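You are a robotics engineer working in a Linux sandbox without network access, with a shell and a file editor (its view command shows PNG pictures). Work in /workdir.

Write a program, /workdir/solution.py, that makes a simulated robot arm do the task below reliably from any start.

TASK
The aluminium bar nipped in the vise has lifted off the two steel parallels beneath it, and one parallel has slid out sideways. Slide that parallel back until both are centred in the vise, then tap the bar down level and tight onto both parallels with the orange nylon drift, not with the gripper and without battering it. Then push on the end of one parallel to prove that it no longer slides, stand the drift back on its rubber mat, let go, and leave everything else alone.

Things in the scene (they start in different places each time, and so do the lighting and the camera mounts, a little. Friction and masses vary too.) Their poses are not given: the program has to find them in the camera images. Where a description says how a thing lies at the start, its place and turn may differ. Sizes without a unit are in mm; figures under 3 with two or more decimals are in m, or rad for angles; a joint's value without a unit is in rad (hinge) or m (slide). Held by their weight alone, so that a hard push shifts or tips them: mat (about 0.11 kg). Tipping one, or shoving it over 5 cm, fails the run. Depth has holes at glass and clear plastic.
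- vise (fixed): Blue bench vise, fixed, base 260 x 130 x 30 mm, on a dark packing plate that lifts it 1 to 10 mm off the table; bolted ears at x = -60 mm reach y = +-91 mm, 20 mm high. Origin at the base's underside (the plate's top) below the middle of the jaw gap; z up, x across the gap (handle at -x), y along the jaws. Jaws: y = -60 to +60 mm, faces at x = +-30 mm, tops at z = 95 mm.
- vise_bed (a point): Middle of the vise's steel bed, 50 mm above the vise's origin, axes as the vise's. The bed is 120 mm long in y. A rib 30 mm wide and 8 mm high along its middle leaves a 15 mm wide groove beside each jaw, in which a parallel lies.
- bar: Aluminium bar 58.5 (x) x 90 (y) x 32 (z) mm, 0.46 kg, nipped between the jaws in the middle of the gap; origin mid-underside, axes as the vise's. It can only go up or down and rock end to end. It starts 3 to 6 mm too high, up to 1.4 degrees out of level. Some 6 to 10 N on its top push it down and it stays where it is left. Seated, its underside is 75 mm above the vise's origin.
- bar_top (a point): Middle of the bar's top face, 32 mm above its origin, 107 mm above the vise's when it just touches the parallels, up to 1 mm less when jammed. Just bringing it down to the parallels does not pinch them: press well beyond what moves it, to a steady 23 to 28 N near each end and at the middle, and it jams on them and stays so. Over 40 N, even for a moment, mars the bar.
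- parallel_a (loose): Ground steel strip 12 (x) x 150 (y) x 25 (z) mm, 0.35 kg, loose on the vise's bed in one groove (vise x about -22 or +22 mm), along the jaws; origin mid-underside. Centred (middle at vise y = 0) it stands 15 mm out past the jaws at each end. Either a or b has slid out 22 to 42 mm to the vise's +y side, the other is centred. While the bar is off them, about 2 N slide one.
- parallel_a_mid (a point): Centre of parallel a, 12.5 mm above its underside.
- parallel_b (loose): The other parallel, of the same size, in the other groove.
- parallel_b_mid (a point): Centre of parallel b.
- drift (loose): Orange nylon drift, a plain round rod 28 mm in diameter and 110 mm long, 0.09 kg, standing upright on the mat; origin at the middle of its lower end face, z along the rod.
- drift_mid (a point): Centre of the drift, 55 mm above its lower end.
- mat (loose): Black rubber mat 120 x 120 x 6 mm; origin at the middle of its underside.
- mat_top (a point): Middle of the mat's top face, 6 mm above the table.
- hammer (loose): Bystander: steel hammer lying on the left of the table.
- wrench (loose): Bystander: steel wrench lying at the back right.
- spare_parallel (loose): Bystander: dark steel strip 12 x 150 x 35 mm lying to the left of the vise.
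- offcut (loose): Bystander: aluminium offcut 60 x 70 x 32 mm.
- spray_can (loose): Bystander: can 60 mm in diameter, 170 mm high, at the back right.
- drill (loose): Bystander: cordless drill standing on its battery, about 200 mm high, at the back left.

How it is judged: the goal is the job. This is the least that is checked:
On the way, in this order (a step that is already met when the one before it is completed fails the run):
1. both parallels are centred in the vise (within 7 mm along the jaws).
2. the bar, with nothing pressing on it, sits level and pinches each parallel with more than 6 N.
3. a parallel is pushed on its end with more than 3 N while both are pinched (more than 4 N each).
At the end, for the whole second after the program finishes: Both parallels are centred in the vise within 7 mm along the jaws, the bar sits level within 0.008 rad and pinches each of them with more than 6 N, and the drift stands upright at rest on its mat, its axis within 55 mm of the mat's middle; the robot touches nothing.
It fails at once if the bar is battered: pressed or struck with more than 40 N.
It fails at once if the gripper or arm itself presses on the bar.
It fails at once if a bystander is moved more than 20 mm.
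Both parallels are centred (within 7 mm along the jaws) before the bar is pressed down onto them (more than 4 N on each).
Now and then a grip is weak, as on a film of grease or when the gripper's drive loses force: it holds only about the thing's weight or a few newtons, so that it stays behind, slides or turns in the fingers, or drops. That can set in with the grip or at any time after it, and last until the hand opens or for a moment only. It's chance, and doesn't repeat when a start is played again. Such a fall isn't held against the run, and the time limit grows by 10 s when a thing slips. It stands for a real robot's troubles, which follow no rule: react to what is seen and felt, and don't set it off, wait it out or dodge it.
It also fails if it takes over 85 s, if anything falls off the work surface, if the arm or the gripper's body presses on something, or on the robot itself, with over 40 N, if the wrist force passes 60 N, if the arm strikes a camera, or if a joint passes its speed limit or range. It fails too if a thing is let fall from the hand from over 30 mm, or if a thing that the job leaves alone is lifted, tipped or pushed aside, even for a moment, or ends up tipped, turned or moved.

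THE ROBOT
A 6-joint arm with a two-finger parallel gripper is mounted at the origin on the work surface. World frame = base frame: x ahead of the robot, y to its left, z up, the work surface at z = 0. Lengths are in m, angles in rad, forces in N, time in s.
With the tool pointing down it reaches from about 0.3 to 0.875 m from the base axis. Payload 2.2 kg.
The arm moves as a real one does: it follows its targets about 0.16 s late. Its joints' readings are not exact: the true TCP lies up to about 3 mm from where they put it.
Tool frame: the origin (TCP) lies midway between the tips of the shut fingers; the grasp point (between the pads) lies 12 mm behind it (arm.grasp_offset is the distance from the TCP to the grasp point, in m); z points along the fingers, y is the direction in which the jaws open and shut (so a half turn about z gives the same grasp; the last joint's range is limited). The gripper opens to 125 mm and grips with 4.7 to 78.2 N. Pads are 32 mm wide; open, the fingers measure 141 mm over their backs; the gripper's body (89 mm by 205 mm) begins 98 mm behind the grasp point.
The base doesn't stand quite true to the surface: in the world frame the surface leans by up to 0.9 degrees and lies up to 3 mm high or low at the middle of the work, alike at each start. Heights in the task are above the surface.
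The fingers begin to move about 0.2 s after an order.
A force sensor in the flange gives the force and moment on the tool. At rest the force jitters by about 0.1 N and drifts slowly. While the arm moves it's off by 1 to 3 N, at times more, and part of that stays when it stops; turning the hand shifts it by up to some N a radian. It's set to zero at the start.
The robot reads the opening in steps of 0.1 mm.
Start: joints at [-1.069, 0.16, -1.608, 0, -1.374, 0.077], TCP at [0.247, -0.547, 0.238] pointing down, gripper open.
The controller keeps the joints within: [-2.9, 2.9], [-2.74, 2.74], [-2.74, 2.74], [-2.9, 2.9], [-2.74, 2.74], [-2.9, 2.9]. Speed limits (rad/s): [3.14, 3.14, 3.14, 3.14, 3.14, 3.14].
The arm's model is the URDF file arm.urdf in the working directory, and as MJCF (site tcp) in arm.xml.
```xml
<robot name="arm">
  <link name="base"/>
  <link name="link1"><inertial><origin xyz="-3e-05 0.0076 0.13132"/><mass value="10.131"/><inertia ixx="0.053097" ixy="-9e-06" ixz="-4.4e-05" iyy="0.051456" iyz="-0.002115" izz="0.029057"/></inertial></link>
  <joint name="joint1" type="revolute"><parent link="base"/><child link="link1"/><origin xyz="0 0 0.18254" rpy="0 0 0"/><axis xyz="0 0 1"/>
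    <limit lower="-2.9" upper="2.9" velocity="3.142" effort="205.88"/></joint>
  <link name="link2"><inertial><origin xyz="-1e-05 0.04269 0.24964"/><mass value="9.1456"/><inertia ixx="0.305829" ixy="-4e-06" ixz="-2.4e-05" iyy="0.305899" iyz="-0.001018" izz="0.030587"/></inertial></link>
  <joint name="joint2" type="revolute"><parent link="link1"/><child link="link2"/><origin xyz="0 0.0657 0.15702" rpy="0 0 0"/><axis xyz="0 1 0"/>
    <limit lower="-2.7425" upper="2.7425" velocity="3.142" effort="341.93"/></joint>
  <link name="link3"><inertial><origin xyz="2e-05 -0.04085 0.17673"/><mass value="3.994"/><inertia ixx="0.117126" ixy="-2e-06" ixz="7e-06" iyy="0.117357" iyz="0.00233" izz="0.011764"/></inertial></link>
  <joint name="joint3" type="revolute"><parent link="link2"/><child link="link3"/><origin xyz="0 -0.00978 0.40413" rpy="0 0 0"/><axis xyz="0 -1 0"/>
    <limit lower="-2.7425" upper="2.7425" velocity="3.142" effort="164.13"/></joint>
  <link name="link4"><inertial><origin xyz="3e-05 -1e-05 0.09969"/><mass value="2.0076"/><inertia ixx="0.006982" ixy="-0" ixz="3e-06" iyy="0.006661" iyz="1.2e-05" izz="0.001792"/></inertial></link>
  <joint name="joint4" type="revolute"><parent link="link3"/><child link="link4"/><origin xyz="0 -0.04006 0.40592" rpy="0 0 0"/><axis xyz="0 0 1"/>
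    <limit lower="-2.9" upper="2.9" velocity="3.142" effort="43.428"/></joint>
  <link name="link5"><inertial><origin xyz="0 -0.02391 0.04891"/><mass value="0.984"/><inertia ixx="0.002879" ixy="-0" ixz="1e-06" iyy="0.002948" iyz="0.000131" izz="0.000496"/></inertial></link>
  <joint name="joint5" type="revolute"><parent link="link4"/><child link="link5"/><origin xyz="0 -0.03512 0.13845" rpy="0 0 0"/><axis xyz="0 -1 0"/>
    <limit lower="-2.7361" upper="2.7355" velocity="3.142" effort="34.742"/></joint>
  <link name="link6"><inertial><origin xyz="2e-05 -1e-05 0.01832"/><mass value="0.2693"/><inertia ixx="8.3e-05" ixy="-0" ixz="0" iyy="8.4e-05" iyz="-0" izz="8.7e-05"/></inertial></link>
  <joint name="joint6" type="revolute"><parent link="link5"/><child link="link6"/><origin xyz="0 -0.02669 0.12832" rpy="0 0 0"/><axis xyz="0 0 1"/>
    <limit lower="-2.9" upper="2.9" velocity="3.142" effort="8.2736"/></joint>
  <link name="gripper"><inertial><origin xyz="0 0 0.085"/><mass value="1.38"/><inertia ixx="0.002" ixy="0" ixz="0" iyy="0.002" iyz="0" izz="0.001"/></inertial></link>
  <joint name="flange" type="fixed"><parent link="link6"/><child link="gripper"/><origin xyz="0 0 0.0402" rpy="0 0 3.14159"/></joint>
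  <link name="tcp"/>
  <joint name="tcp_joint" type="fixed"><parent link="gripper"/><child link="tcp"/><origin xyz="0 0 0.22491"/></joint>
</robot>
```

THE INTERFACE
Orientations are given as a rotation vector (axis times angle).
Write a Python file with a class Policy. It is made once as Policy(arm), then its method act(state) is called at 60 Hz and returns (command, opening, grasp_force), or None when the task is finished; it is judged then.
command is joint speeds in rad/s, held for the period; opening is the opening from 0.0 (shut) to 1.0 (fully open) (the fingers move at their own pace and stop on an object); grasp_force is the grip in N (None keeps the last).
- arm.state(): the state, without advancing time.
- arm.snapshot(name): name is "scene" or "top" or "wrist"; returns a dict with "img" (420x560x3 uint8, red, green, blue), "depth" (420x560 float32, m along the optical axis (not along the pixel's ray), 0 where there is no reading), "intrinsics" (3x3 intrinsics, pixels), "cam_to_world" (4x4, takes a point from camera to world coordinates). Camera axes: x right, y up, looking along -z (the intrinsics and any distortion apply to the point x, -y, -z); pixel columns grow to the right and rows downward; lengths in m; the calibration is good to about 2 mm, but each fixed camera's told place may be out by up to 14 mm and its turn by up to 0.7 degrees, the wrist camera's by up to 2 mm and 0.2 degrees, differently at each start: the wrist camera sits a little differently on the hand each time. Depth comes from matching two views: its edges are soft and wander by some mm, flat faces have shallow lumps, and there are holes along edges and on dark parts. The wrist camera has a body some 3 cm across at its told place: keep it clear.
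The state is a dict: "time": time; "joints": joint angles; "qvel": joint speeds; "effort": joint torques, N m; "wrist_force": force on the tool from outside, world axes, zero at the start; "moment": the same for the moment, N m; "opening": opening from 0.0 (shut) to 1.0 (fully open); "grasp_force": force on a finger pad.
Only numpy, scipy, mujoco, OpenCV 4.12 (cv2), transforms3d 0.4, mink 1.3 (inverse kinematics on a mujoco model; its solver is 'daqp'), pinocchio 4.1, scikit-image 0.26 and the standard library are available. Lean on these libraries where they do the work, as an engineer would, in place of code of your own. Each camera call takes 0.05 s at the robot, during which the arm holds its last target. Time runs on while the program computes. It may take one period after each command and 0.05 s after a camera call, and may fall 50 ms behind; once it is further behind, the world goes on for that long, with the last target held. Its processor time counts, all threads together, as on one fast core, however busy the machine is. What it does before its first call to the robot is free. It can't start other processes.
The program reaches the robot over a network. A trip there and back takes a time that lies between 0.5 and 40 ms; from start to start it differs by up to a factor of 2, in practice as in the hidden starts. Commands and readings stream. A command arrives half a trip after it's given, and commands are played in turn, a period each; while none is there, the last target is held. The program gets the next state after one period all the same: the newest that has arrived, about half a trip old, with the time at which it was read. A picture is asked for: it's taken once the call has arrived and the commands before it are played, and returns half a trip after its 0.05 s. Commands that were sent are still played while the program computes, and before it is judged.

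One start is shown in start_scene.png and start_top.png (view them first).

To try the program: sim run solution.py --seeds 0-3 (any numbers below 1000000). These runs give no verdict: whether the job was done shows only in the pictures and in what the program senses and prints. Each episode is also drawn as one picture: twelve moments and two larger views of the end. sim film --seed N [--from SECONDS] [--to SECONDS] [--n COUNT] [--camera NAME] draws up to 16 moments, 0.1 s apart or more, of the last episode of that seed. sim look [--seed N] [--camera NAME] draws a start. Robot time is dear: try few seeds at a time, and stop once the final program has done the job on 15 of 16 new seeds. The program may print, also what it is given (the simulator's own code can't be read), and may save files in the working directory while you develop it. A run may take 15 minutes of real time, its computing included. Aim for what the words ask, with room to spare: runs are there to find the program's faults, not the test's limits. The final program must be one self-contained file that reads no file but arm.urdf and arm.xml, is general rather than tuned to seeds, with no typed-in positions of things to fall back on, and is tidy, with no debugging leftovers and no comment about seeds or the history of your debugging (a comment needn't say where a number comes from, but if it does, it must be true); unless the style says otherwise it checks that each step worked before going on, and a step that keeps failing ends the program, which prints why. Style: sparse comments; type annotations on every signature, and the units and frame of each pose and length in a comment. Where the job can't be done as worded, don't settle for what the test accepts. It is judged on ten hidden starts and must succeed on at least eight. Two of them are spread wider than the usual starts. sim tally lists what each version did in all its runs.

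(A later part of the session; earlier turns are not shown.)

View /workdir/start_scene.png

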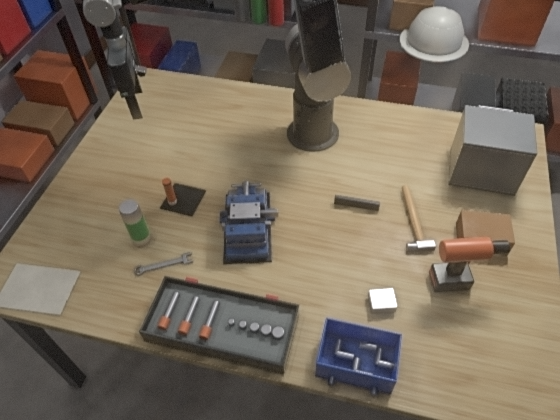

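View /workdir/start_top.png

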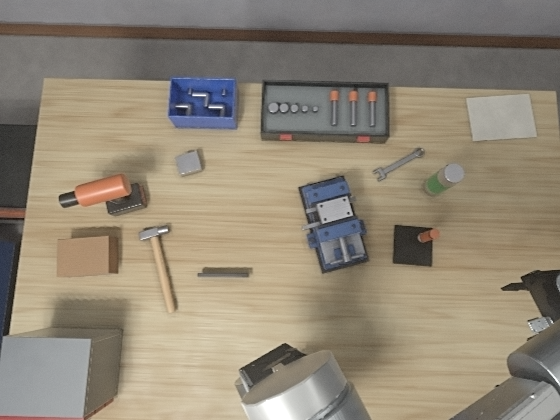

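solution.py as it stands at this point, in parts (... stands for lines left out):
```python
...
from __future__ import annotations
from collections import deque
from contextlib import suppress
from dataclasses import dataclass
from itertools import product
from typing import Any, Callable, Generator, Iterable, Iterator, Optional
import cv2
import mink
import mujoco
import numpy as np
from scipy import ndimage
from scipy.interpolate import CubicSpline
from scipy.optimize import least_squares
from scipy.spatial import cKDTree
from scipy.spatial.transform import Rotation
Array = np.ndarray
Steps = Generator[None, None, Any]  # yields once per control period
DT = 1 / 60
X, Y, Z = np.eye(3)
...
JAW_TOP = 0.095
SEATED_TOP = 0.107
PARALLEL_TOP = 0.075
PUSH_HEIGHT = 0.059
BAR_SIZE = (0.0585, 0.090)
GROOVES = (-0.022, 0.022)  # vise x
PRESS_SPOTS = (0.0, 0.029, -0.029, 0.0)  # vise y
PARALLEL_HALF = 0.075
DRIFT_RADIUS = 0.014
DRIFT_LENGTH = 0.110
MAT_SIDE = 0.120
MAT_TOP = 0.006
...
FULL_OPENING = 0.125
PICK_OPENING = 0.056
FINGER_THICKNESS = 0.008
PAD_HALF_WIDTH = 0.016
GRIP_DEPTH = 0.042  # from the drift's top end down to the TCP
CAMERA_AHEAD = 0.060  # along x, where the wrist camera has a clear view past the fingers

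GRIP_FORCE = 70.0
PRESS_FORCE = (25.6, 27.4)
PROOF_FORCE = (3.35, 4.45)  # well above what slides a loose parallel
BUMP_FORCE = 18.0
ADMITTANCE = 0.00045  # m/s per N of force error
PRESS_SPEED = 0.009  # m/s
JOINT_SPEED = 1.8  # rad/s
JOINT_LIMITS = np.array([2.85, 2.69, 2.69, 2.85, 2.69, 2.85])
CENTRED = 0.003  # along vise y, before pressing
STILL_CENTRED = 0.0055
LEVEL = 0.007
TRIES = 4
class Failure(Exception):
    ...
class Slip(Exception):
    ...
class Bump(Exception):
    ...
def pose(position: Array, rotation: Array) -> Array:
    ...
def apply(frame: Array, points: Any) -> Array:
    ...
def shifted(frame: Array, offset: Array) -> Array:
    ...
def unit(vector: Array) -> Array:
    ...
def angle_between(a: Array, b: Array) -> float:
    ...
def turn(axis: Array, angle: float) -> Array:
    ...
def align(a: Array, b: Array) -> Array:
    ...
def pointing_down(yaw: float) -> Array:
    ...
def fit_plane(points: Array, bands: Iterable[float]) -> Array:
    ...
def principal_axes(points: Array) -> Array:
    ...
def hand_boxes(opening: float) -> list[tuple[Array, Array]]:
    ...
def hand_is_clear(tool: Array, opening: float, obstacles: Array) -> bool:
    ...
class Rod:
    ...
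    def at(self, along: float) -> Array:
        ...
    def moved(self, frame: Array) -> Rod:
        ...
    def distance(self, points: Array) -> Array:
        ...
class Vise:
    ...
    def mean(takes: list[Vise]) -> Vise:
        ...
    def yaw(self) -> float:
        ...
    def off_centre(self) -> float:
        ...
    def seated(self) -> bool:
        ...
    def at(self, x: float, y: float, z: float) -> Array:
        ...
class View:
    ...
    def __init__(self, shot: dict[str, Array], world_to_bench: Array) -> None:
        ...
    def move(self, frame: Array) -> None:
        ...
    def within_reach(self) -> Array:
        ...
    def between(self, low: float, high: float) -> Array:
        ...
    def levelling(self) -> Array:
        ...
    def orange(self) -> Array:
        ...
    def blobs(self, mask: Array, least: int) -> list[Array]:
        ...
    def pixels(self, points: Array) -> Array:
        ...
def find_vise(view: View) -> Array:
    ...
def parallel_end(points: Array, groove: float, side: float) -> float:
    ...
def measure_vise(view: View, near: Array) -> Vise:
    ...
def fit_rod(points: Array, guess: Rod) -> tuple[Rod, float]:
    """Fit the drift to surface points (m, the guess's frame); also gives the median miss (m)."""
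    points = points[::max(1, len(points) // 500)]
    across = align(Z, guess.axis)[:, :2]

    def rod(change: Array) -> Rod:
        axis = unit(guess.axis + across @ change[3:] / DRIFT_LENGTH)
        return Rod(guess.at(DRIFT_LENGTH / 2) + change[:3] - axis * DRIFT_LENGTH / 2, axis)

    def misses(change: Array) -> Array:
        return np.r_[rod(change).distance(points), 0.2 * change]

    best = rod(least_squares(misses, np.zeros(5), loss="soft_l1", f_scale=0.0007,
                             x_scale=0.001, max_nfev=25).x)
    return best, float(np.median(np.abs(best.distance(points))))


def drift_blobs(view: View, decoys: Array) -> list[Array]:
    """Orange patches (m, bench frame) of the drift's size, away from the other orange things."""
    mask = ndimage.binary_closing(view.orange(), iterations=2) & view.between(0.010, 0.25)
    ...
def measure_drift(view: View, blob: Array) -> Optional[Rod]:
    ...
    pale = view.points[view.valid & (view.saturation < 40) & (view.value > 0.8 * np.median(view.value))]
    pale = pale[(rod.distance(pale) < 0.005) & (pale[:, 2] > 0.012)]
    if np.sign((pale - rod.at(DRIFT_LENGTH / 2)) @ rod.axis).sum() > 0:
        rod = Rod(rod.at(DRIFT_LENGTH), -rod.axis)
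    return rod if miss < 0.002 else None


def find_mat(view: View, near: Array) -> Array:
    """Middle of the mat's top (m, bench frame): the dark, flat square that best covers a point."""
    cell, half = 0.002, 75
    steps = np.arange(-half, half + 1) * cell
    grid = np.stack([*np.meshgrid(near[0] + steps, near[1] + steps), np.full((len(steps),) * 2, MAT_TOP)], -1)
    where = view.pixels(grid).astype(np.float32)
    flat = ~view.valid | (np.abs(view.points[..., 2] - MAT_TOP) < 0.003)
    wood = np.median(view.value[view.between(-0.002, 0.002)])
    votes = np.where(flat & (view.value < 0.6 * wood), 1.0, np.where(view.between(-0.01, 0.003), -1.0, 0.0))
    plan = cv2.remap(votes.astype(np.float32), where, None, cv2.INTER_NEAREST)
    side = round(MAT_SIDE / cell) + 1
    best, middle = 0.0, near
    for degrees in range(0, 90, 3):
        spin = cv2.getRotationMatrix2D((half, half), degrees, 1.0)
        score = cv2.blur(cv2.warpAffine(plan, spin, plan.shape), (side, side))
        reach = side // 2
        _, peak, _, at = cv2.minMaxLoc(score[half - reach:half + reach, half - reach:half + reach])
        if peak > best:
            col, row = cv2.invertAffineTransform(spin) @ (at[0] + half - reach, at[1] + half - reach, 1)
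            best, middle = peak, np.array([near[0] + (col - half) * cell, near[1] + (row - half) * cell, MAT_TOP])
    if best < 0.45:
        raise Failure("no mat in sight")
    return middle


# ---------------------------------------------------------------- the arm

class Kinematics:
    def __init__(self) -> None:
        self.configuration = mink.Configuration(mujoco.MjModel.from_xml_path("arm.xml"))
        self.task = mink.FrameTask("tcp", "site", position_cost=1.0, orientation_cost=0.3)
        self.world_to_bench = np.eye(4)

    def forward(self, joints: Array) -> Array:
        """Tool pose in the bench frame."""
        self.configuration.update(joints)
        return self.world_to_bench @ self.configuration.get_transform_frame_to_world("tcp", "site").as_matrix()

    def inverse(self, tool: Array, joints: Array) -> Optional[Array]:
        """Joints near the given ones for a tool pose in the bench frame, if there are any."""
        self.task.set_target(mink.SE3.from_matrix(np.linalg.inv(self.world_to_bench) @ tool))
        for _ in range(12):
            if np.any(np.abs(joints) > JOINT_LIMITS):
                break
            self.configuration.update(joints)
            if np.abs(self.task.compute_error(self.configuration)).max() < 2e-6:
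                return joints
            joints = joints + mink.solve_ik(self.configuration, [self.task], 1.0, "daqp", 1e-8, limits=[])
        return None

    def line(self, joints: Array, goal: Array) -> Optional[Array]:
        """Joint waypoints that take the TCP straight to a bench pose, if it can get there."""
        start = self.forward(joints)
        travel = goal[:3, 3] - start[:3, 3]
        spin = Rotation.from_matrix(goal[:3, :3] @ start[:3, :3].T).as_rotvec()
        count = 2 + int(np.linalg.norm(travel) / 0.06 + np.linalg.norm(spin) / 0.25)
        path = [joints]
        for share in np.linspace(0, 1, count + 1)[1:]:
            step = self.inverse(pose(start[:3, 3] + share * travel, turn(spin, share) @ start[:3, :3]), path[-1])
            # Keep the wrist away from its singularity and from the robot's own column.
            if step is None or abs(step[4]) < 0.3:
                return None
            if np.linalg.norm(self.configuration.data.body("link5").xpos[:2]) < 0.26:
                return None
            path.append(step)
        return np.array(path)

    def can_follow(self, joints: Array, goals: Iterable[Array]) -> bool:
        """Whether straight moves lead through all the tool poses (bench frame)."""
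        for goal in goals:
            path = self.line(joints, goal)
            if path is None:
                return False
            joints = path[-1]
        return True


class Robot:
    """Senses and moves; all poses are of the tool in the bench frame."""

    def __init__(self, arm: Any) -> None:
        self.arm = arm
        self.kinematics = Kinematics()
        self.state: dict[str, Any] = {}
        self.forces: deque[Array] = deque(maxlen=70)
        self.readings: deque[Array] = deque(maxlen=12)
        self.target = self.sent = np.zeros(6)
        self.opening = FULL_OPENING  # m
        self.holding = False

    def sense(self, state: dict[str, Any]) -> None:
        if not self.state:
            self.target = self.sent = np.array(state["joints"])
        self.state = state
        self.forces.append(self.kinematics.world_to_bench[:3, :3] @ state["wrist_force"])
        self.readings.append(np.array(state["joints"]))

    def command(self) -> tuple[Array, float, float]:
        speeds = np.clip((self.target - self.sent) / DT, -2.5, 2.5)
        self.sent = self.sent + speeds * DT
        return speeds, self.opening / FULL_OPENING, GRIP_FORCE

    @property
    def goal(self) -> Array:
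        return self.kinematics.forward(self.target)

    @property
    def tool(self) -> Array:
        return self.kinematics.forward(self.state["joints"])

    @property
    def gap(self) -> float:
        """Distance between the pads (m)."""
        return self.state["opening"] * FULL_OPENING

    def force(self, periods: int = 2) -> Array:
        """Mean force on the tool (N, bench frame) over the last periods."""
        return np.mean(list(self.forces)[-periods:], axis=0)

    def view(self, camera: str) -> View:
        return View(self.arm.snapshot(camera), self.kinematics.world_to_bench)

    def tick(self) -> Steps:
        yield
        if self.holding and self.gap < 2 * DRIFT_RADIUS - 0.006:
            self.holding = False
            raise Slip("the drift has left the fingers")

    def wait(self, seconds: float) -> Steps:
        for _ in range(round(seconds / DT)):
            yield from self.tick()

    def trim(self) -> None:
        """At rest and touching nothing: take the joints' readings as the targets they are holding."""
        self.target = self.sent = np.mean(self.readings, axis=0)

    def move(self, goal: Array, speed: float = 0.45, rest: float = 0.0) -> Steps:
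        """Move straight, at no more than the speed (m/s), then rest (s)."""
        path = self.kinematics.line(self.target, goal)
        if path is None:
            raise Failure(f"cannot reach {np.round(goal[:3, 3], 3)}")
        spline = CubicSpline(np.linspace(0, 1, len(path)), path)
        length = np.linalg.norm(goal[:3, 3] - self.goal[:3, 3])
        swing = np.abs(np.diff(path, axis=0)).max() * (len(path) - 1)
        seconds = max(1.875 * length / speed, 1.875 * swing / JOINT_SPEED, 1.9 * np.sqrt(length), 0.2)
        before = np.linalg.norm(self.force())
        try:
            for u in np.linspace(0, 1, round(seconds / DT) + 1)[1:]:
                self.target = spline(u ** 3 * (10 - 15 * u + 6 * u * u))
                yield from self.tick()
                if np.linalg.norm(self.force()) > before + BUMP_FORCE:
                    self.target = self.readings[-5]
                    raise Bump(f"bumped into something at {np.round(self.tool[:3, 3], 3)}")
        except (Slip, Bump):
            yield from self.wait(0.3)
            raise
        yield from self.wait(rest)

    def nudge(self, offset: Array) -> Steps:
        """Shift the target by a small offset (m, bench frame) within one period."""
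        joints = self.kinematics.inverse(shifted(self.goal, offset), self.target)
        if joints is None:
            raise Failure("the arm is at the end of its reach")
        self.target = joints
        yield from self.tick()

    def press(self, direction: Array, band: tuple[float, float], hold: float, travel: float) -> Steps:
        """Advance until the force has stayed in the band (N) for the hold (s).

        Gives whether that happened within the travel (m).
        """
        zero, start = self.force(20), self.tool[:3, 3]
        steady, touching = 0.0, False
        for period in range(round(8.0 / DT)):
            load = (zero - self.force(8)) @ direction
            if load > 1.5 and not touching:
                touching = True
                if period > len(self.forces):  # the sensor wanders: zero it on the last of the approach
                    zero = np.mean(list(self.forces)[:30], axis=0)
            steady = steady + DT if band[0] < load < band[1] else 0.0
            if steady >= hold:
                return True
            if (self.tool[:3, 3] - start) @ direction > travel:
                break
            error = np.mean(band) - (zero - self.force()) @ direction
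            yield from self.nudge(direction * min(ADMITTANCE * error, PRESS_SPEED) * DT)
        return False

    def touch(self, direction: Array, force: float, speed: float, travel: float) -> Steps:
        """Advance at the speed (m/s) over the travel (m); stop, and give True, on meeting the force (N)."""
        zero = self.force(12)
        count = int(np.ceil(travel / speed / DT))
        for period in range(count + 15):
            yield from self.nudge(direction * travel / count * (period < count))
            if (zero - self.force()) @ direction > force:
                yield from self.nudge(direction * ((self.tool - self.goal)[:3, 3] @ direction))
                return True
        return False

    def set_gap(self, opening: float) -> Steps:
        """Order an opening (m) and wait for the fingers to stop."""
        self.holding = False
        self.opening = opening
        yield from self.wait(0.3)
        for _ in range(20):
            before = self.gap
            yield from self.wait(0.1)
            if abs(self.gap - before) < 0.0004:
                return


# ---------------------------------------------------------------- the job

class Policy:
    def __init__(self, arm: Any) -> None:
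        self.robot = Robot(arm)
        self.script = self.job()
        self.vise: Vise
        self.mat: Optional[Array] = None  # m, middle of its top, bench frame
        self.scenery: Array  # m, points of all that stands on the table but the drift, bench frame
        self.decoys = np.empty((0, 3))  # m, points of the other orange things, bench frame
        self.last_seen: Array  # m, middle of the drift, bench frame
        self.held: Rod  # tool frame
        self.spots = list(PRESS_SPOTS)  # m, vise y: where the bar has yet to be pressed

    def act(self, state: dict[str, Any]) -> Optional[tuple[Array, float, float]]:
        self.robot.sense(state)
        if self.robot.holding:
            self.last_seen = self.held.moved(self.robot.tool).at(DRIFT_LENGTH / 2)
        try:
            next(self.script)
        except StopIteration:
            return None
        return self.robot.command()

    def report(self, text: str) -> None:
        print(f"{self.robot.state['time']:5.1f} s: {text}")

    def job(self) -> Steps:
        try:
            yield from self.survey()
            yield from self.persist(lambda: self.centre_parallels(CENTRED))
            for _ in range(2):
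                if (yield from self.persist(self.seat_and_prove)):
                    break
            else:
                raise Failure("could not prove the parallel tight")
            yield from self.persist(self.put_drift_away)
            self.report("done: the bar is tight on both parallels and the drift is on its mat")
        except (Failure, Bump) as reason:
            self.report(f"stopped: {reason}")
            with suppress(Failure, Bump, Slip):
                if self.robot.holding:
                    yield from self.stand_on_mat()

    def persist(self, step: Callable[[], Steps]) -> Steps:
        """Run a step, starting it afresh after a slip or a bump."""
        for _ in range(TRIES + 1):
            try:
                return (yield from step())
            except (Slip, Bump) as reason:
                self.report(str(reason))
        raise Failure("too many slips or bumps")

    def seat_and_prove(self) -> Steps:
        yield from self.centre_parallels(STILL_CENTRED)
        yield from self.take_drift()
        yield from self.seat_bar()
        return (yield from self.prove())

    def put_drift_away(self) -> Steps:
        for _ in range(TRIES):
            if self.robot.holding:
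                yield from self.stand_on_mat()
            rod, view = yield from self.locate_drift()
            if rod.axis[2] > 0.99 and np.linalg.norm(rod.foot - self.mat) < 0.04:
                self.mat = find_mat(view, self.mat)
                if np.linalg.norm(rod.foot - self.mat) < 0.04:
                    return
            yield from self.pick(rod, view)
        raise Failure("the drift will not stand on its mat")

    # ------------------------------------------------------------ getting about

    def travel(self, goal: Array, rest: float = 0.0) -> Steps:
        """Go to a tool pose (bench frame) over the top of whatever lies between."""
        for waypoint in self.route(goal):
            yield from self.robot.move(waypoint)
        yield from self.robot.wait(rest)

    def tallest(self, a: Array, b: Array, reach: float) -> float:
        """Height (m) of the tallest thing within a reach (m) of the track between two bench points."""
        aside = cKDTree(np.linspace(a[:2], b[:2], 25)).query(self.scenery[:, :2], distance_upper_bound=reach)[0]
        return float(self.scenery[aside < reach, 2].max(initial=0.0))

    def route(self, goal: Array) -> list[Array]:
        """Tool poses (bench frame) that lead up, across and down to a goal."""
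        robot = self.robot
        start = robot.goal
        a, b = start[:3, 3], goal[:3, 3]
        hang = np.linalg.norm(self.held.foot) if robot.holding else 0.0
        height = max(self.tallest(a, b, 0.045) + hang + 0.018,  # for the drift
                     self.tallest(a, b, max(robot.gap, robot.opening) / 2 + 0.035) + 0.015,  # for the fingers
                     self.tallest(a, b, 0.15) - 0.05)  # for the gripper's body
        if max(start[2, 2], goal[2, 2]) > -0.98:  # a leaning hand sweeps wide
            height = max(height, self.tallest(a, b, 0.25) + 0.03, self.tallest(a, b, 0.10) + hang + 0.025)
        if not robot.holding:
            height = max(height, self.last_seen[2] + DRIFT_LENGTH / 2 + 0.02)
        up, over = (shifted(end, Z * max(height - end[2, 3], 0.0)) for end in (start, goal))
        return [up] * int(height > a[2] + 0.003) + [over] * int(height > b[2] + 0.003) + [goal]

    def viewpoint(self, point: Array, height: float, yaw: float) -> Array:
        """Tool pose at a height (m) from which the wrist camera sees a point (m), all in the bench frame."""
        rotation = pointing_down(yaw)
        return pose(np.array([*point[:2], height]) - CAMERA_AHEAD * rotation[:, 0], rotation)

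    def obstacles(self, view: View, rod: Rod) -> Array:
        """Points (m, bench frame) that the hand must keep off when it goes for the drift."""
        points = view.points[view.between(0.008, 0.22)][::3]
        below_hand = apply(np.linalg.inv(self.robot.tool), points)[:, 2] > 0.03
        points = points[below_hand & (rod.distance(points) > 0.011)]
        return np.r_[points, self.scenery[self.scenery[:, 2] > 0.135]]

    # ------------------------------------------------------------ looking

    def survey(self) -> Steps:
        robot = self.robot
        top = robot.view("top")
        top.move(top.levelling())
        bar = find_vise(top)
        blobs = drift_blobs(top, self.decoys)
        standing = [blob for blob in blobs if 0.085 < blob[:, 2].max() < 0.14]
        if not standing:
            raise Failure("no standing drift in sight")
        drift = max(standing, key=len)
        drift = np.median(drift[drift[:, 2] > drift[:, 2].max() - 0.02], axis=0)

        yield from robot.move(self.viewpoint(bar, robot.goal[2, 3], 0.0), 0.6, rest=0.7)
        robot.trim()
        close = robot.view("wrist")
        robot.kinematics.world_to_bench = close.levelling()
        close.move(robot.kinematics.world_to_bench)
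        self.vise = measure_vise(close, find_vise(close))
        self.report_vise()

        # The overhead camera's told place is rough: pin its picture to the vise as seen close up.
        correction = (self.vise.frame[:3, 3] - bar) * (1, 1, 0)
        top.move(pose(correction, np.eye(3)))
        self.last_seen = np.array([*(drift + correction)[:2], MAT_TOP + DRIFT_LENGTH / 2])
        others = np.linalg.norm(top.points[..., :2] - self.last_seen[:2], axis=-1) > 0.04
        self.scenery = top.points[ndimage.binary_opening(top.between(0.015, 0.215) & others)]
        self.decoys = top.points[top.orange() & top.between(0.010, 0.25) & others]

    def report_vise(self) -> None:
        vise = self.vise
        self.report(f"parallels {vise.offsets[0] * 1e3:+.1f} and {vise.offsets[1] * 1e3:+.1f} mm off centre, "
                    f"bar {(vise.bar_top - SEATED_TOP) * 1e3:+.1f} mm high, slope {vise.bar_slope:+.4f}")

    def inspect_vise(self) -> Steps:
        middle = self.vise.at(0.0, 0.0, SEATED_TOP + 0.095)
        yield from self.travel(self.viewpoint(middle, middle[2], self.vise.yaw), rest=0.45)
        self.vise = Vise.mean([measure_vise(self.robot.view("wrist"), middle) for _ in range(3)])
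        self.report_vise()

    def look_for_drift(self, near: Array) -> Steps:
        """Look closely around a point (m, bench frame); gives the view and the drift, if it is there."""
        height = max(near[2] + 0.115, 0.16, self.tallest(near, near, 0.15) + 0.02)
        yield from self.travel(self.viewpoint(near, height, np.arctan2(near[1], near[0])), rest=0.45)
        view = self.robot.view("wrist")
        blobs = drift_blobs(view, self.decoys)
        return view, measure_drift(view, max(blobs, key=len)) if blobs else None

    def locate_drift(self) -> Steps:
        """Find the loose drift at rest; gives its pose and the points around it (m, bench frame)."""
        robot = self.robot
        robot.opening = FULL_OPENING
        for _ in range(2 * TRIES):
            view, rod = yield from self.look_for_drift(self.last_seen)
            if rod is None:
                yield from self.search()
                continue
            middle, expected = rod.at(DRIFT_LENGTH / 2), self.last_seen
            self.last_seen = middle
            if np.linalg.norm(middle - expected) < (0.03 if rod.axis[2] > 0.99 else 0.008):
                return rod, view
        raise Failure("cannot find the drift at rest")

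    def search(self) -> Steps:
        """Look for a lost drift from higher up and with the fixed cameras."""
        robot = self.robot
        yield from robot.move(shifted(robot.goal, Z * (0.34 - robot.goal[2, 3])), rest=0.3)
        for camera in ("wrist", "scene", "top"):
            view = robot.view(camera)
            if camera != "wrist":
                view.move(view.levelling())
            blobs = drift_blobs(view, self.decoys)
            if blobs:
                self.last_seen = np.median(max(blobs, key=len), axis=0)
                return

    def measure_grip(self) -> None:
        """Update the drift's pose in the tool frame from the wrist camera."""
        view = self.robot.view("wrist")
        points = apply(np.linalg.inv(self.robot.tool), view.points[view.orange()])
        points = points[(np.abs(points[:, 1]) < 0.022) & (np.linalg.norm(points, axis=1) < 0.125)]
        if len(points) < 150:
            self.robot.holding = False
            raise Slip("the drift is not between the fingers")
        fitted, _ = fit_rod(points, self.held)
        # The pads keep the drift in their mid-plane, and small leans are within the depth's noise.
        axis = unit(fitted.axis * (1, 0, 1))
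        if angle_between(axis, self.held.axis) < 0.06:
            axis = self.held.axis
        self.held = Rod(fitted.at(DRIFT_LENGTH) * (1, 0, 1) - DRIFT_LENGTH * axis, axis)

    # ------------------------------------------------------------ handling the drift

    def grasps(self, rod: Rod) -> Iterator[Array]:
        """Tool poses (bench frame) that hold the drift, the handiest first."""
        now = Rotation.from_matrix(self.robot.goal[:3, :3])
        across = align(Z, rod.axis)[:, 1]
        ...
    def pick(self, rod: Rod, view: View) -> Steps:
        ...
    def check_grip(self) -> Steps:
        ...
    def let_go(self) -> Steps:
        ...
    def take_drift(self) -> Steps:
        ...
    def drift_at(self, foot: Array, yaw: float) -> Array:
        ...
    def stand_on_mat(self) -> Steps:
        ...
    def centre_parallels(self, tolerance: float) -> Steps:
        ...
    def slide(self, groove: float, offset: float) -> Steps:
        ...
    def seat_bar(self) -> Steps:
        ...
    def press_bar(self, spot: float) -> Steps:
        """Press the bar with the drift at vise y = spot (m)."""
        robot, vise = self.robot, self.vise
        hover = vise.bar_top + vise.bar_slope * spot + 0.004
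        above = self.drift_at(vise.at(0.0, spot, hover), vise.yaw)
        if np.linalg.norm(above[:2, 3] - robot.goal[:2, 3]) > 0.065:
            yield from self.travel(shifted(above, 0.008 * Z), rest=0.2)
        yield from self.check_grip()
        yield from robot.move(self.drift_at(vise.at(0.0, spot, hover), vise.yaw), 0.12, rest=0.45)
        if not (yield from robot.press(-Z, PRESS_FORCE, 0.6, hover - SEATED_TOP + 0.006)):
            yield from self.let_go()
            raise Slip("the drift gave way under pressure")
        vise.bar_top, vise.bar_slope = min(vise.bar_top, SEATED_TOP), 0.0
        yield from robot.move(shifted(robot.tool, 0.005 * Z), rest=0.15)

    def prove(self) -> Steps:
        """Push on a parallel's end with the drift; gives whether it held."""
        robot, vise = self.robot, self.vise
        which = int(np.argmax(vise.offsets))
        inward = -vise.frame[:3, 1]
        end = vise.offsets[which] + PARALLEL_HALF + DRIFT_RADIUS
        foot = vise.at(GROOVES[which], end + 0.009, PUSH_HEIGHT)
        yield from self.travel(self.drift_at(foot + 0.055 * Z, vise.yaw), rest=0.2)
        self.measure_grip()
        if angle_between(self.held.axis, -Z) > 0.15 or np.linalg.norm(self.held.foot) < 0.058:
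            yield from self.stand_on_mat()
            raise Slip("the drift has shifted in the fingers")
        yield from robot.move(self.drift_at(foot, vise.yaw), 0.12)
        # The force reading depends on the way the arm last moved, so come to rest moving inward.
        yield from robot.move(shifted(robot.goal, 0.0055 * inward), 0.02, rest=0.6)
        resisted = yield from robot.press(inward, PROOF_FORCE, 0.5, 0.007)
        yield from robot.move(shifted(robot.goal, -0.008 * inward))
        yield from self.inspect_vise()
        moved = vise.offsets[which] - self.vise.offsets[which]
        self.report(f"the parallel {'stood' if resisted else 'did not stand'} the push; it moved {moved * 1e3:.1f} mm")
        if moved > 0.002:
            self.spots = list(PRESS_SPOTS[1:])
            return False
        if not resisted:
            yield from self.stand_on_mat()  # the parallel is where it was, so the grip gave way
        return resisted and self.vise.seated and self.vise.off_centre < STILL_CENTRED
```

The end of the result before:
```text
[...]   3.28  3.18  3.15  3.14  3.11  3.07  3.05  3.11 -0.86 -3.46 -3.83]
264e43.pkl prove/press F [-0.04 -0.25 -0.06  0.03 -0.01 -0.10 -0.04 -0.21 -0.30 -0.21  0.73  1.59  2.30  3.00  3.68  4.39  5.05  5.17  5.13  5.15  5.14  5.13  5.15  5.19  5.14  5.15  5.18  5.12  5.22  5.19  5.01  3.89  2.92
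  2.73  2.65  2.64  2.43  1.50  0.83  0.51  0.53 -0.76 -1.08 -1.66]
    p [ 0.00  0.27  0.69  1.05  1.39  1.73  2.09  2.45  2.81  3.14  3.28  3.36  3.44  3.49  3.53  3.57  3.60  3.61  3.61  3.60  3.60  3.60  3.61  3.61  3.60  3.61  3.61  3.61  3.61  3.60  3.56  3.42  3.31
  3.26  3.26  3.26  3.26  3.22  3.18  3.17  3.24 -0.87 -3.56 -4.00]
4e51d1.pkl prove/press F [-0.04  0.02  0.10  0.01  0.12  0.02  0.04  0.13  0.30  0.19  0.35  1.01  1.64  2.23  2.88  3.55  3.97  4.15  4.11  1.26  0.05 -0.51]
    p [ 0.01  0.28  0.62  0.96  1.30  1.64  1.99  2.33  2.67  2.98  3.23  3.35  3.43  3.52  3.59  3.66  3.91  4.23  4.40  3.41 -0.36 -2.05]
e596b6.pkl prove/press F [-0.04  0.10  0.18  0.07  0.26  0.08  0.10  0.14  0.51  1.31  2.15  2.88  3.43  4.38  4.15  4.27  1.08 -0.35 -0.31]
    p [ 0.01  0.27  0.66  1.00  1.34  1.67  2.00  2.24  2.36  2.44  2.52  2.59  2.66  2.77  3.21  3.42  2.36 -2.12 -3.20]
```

```bash
cd /workdir; cat > dev/g.py <<'E'
import sys,pickle,glob;sys.path.insert(0,'.')
from solution import *
np.set_printoptions(precision=3,suppress=True,linewidth=200);ims=[];K=Kinematics()
for a in sys.argv[1:]:
    f,t=a.split('@');S=pickle.load(open(f,'rb'))['S'];s=min(S,key=lambda s:abs(s['st']['time']-float(t)));v=View(s,s['w2b']);K.world_to_bench=s['w2b']
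    P=apply(np.linalg.inv(K.forward(s['st']['joints'])),v.points)
    m=v.orange();m2=m&(abs(P[...,1])<.022)&(np.linalg.norm(P,axis=-1)<.125);print(m2.sum(),np.percentile(P[m2],[1,10,50,90,99],axis=0))
    im=v.image[...,::-1].copy();im2=im.copy();im2[m]=(0,255,0);im2[m2]=(255,0,255)
    h=cv2.applyColorMap(np.clip((P[...,2]+.06)/.2*255,0,255).astype('u1'),cv2.COLORMAP_TURBO)
    ims.append(np.hstack([x[150:340,220:390] for x in(im,im2,h)]))
cv2.imwrite('m.png',cv2.resize(np.vstack(ims),None,fx=2.4,fy=2.4,interpolation=0))
E
python dev/g.py data/r_a5f506.pkl@16.9 data/r_a5f506.pkl@20 data/r_4e51d1.pkl@16.2
```

View /workdir/m.png

```text
2391 [[-0.015 -0.012 -0.088]
 [-0.009 -0.009 -0.059]
 [ 0.003  0.002 -0.041]
 [ 0.011  0.014 -0.039]
 [ 0.016  0.017 -0.015]]
3394 [[-0.017 -0.016 -0.087]
 [-0.008 -0.009 -0.042]
 [ 0.007  0.001 -0.04 ]
 [ 0.013  0.01   0.021]
 [ 0.016  0.014  0.047]]
2220 [[-0.014 -0.013 -0.086]
 [-0.009 -0.01  -0.043]
 [ 0.002  0.    -0.042]
 [ 0.011  0.013 -0.04 ]
 [ 0.014  0.016 -0.022]]
```

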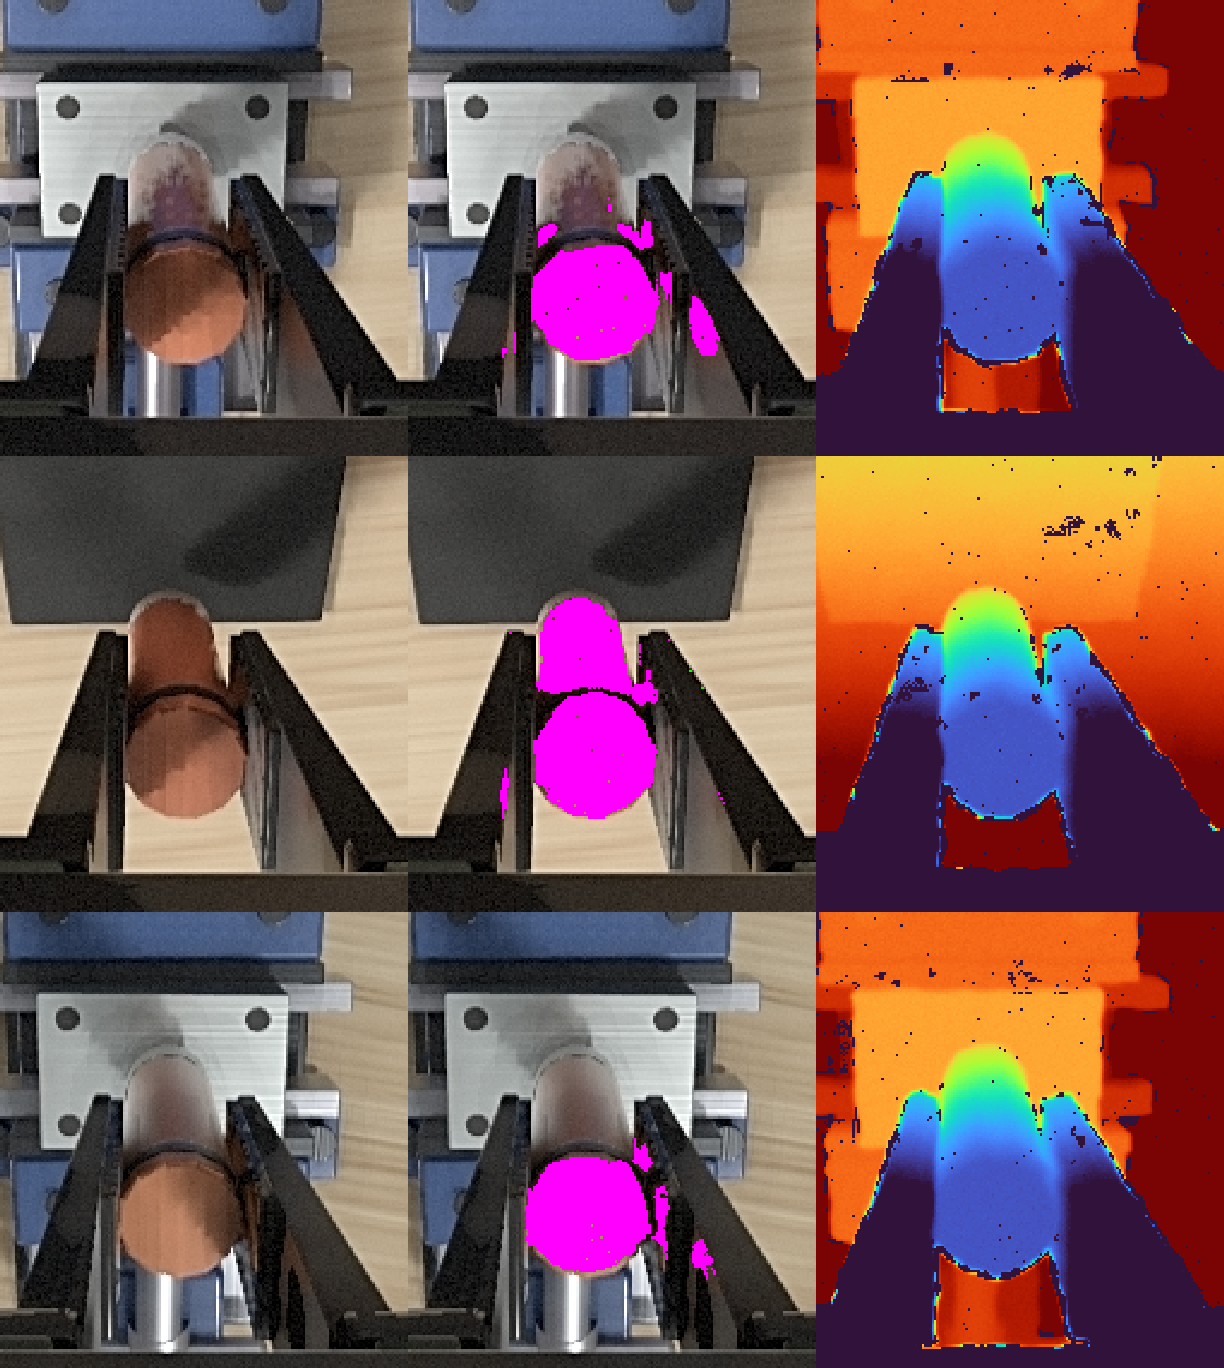

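```bash
cd /workdir; python - <<'E'
s=open('solution.py').read()
def rep(a,b):
    global s
    assert s.count(a)==1,(a,s.count(a)); s=s.replace(a,b)
def between(a,b,new):
    global s
    i=s.index(a);j=s.index(b,i) if b else len(s);s=s[:i]+new+s[j:]
between("    def measure_grip(","    # ------------------------------------------------------------ handling",'''    def measure_grip(self) -> None:
        held = measure_held(self.robot.view("wrist"), self.robot.tool, self.held)
        if held is None:
            self.robot.holding = False
            raise Slip("the drift is not between the fingers")
        self.held = held

''')
rep('''def find_mat(''','''def measure_held(view: View, tool: Array, guess: Rod) -> Optional[Rod]:
    """The held drift in the tool frame, from depth alone: reflections spoil its colour."""
    rod = guess.moved(tool)
    lowest = min(rod.foot[2], rod.at(DRIFT_LENGTH)[2]) - DRIFT_RADIUS * np.linalg.norm(rod.axis[:2])
    points = apply(np.linalg.inv(tool), view.points[view.between(lowest + 0.008, tool[2, 3] + 0.07)])
    points = points[(np.abs(points[:, 1]) < 0.008) & (np.linalg.norm(points, axis=1) < 0.07)]
    if len(points) < 150:
        return None
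    fitted, _ = fit_rod(points, guess)
    # The pads keep the drift in their mid-plane, and small leans are within the depth's noise.
    axis = unit(fitted.axis * (1, 0, 1))
    if angle_between(axis, guess.axis) < 0.06:
        axis = guess.axis
    return Rod(fitted.at(DRIFT_LENGTH) * (1, 0, 1) - DRIFT_LENGTH * axis, axis)


def find_mat(''')
rep('''    best = rod(least_squares(misses, np.zeros(5), loss="soft_l1", f_scale=0.0007,
                             x_scale=0.001, max_nfev=25).x)
''','''    change = np.zeros(5)
    for loss in ("soft_l1", "cauchy"):
        change = least_squares(misses, change, loss=loss, f_scale=0.0007, x_scale=0.001, max_nfev=20).x
    best = rod(change)
''')
between("PRESS_FORCE =","BUMP_FORCE","PRESS_FORCE = 26.5\nPROOF_FORCE = 3.8  # well above what slides a loose parallel\n")
rep('''    def press(self, direction: Array, band: tuple[float, float], hold: float, travel: float) -> Steps:
        """Advance until the force has stayed in the band (N) for the hold (s).
''','''    def press(self, direction: Array, force: float, slack: float, hold: float, travel: float) -> Steps:
        """Build up a force (N) and keep it, less the slack (N), for the hold (s).
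''')
rep("if band[0] < load < band[1]","if load > force - slack")
rep("np.mean(band) -","force -")
rep("PRESS_FORCE, 0.6, hover","PRESS_FORCE, 1.2, 0.6, hover")
rep("PROOF_FORCE, 0.5, 0.007","PROOF_FORCE, 0.45, 0.3, 0.007")
open('solution.py','w').write(s)
E
cat > dev/h.py <<'E'
import sys,pickle,glob,time;sys.path.insert(0,'.')
import solution
from solution import *
np.set_printoptions(precision=3,suppress=True,linewidth=200);K=Kinematics()
f0=solution.fit_rod;raw=[]
def fr(p,g):
    r=f0(p,g);raw.append(r[0].axis[0]);return r
solution.fit_rod=fr
for f in glob.glob('data/r_*.pkl'):
    S=pickle.load(open(f,'rb'))['S'];out=[]
    for s in S:
        if s['name']!='wrist' or abs(s['st']['opening']*125-27)>2:continue
        v=View(s,s['w2b']);K.world_to_bench=s['w2b'];T=K.forward(s['st']['joints'])
        for g in(Rod(np.array([0,0,.068]),-Z),Rod(np.array([0.02,0,.055]),unit(np.array([-.3,0,-1])))):
            r=measure_held(v,T,g);out.append([r.foot[0]*1e3,r.foot[2]*1e3,raw[-1]])
    if out:o=np.array(out);print(f,len(o),o[::2].min(0),o[::2].max(0),'| bad guess',o[1::2].min(0),o[1::2].max(0))
E
OMP_NUM_THREADS=1 python dev/h.py
```

```text
data/r_0f365a.pkl 28 [-1.744 68.522 -0.006] [-1.278 69.309  0.011] | bad guess [-2.672 68.503 -0.005] [-0.751 69.399  0.011]
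data/r_5d3320.pkl 24 [-1.238 68.476 -0.005] [-0.913 68.745  0.003] | bad guess [-1.344 68.494 -0.006] [-0.465 68.741  0.003]
data/r_d0f8cc.pkl 24 [-1.08  67.008 -0.01 ] [-0.737 68.592 -0.001] | bad guess [-0.986 66.994 -0.009] [ 0.023 68.593 -0.   ]
data/r_264e43.pkl 44 [-2.301 68.129 -0.   ] [-1.624 68.558  0.013] | bad guess [-2.956 68.089  0.001] [-2.092 68.498  0.012]
data/r_a5f506.pkl 30 [-1.737 68.76  -0.007] [-1.144 69.002  0.002] | bad guess [-1.844 68.746 -0.007] [-0.734 69.013  0.006]
data/r_4e51d1.pkl 26 [-1.631 68.222 -0.009] [-1.047 68.679 -0.   ] | bad guess [-1.415 68.189 -0.007] [-0.509 68.707  0.   ]
data/r_26bec9.pkl 16 [-1.198 68.472 -0.007] [-1.003 68.809  0.001] | bad guess [-1.274 68.474 -0.009] [-0.232 68.752  0.   ]
data/r_3fc4c2.pkl 16 [-1.23  68.531 -0.007] [-1.001 68.713  0.001] | bad guess [-1.273 68.51  -0.009] [-0.232 68.696  0.003]
data/r_1da7be.pkl 42 [-1.559 69.1   -0.002] [-1.091 69.506  0.005] | bad guess [-1.943 69.152 -0.002] [-1.085 69.506  0.005]
data/r_c84f63.pkl 6 [-1.466 69.142 -0.004] [-1.007 69.321 -0.001] | bad guess [-1.402 69.119 -0.004] [-0.654 69.319 -0.   ]
data/r_d453f6.pkl 46 [-2.092 68.316 -0.011] [-1.615 68.563 -0.004] | bad guess [-1.244 68.322 -0.011] [-0.727 68.553 -0.004]
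data/r_e596b6.pkl 26 [-2.048 69.155 -0.005] [-1.661 69.358  0.003] | bad guess [-2.243 69.114 -0.003] [-1.408 69.399  0.004]
```

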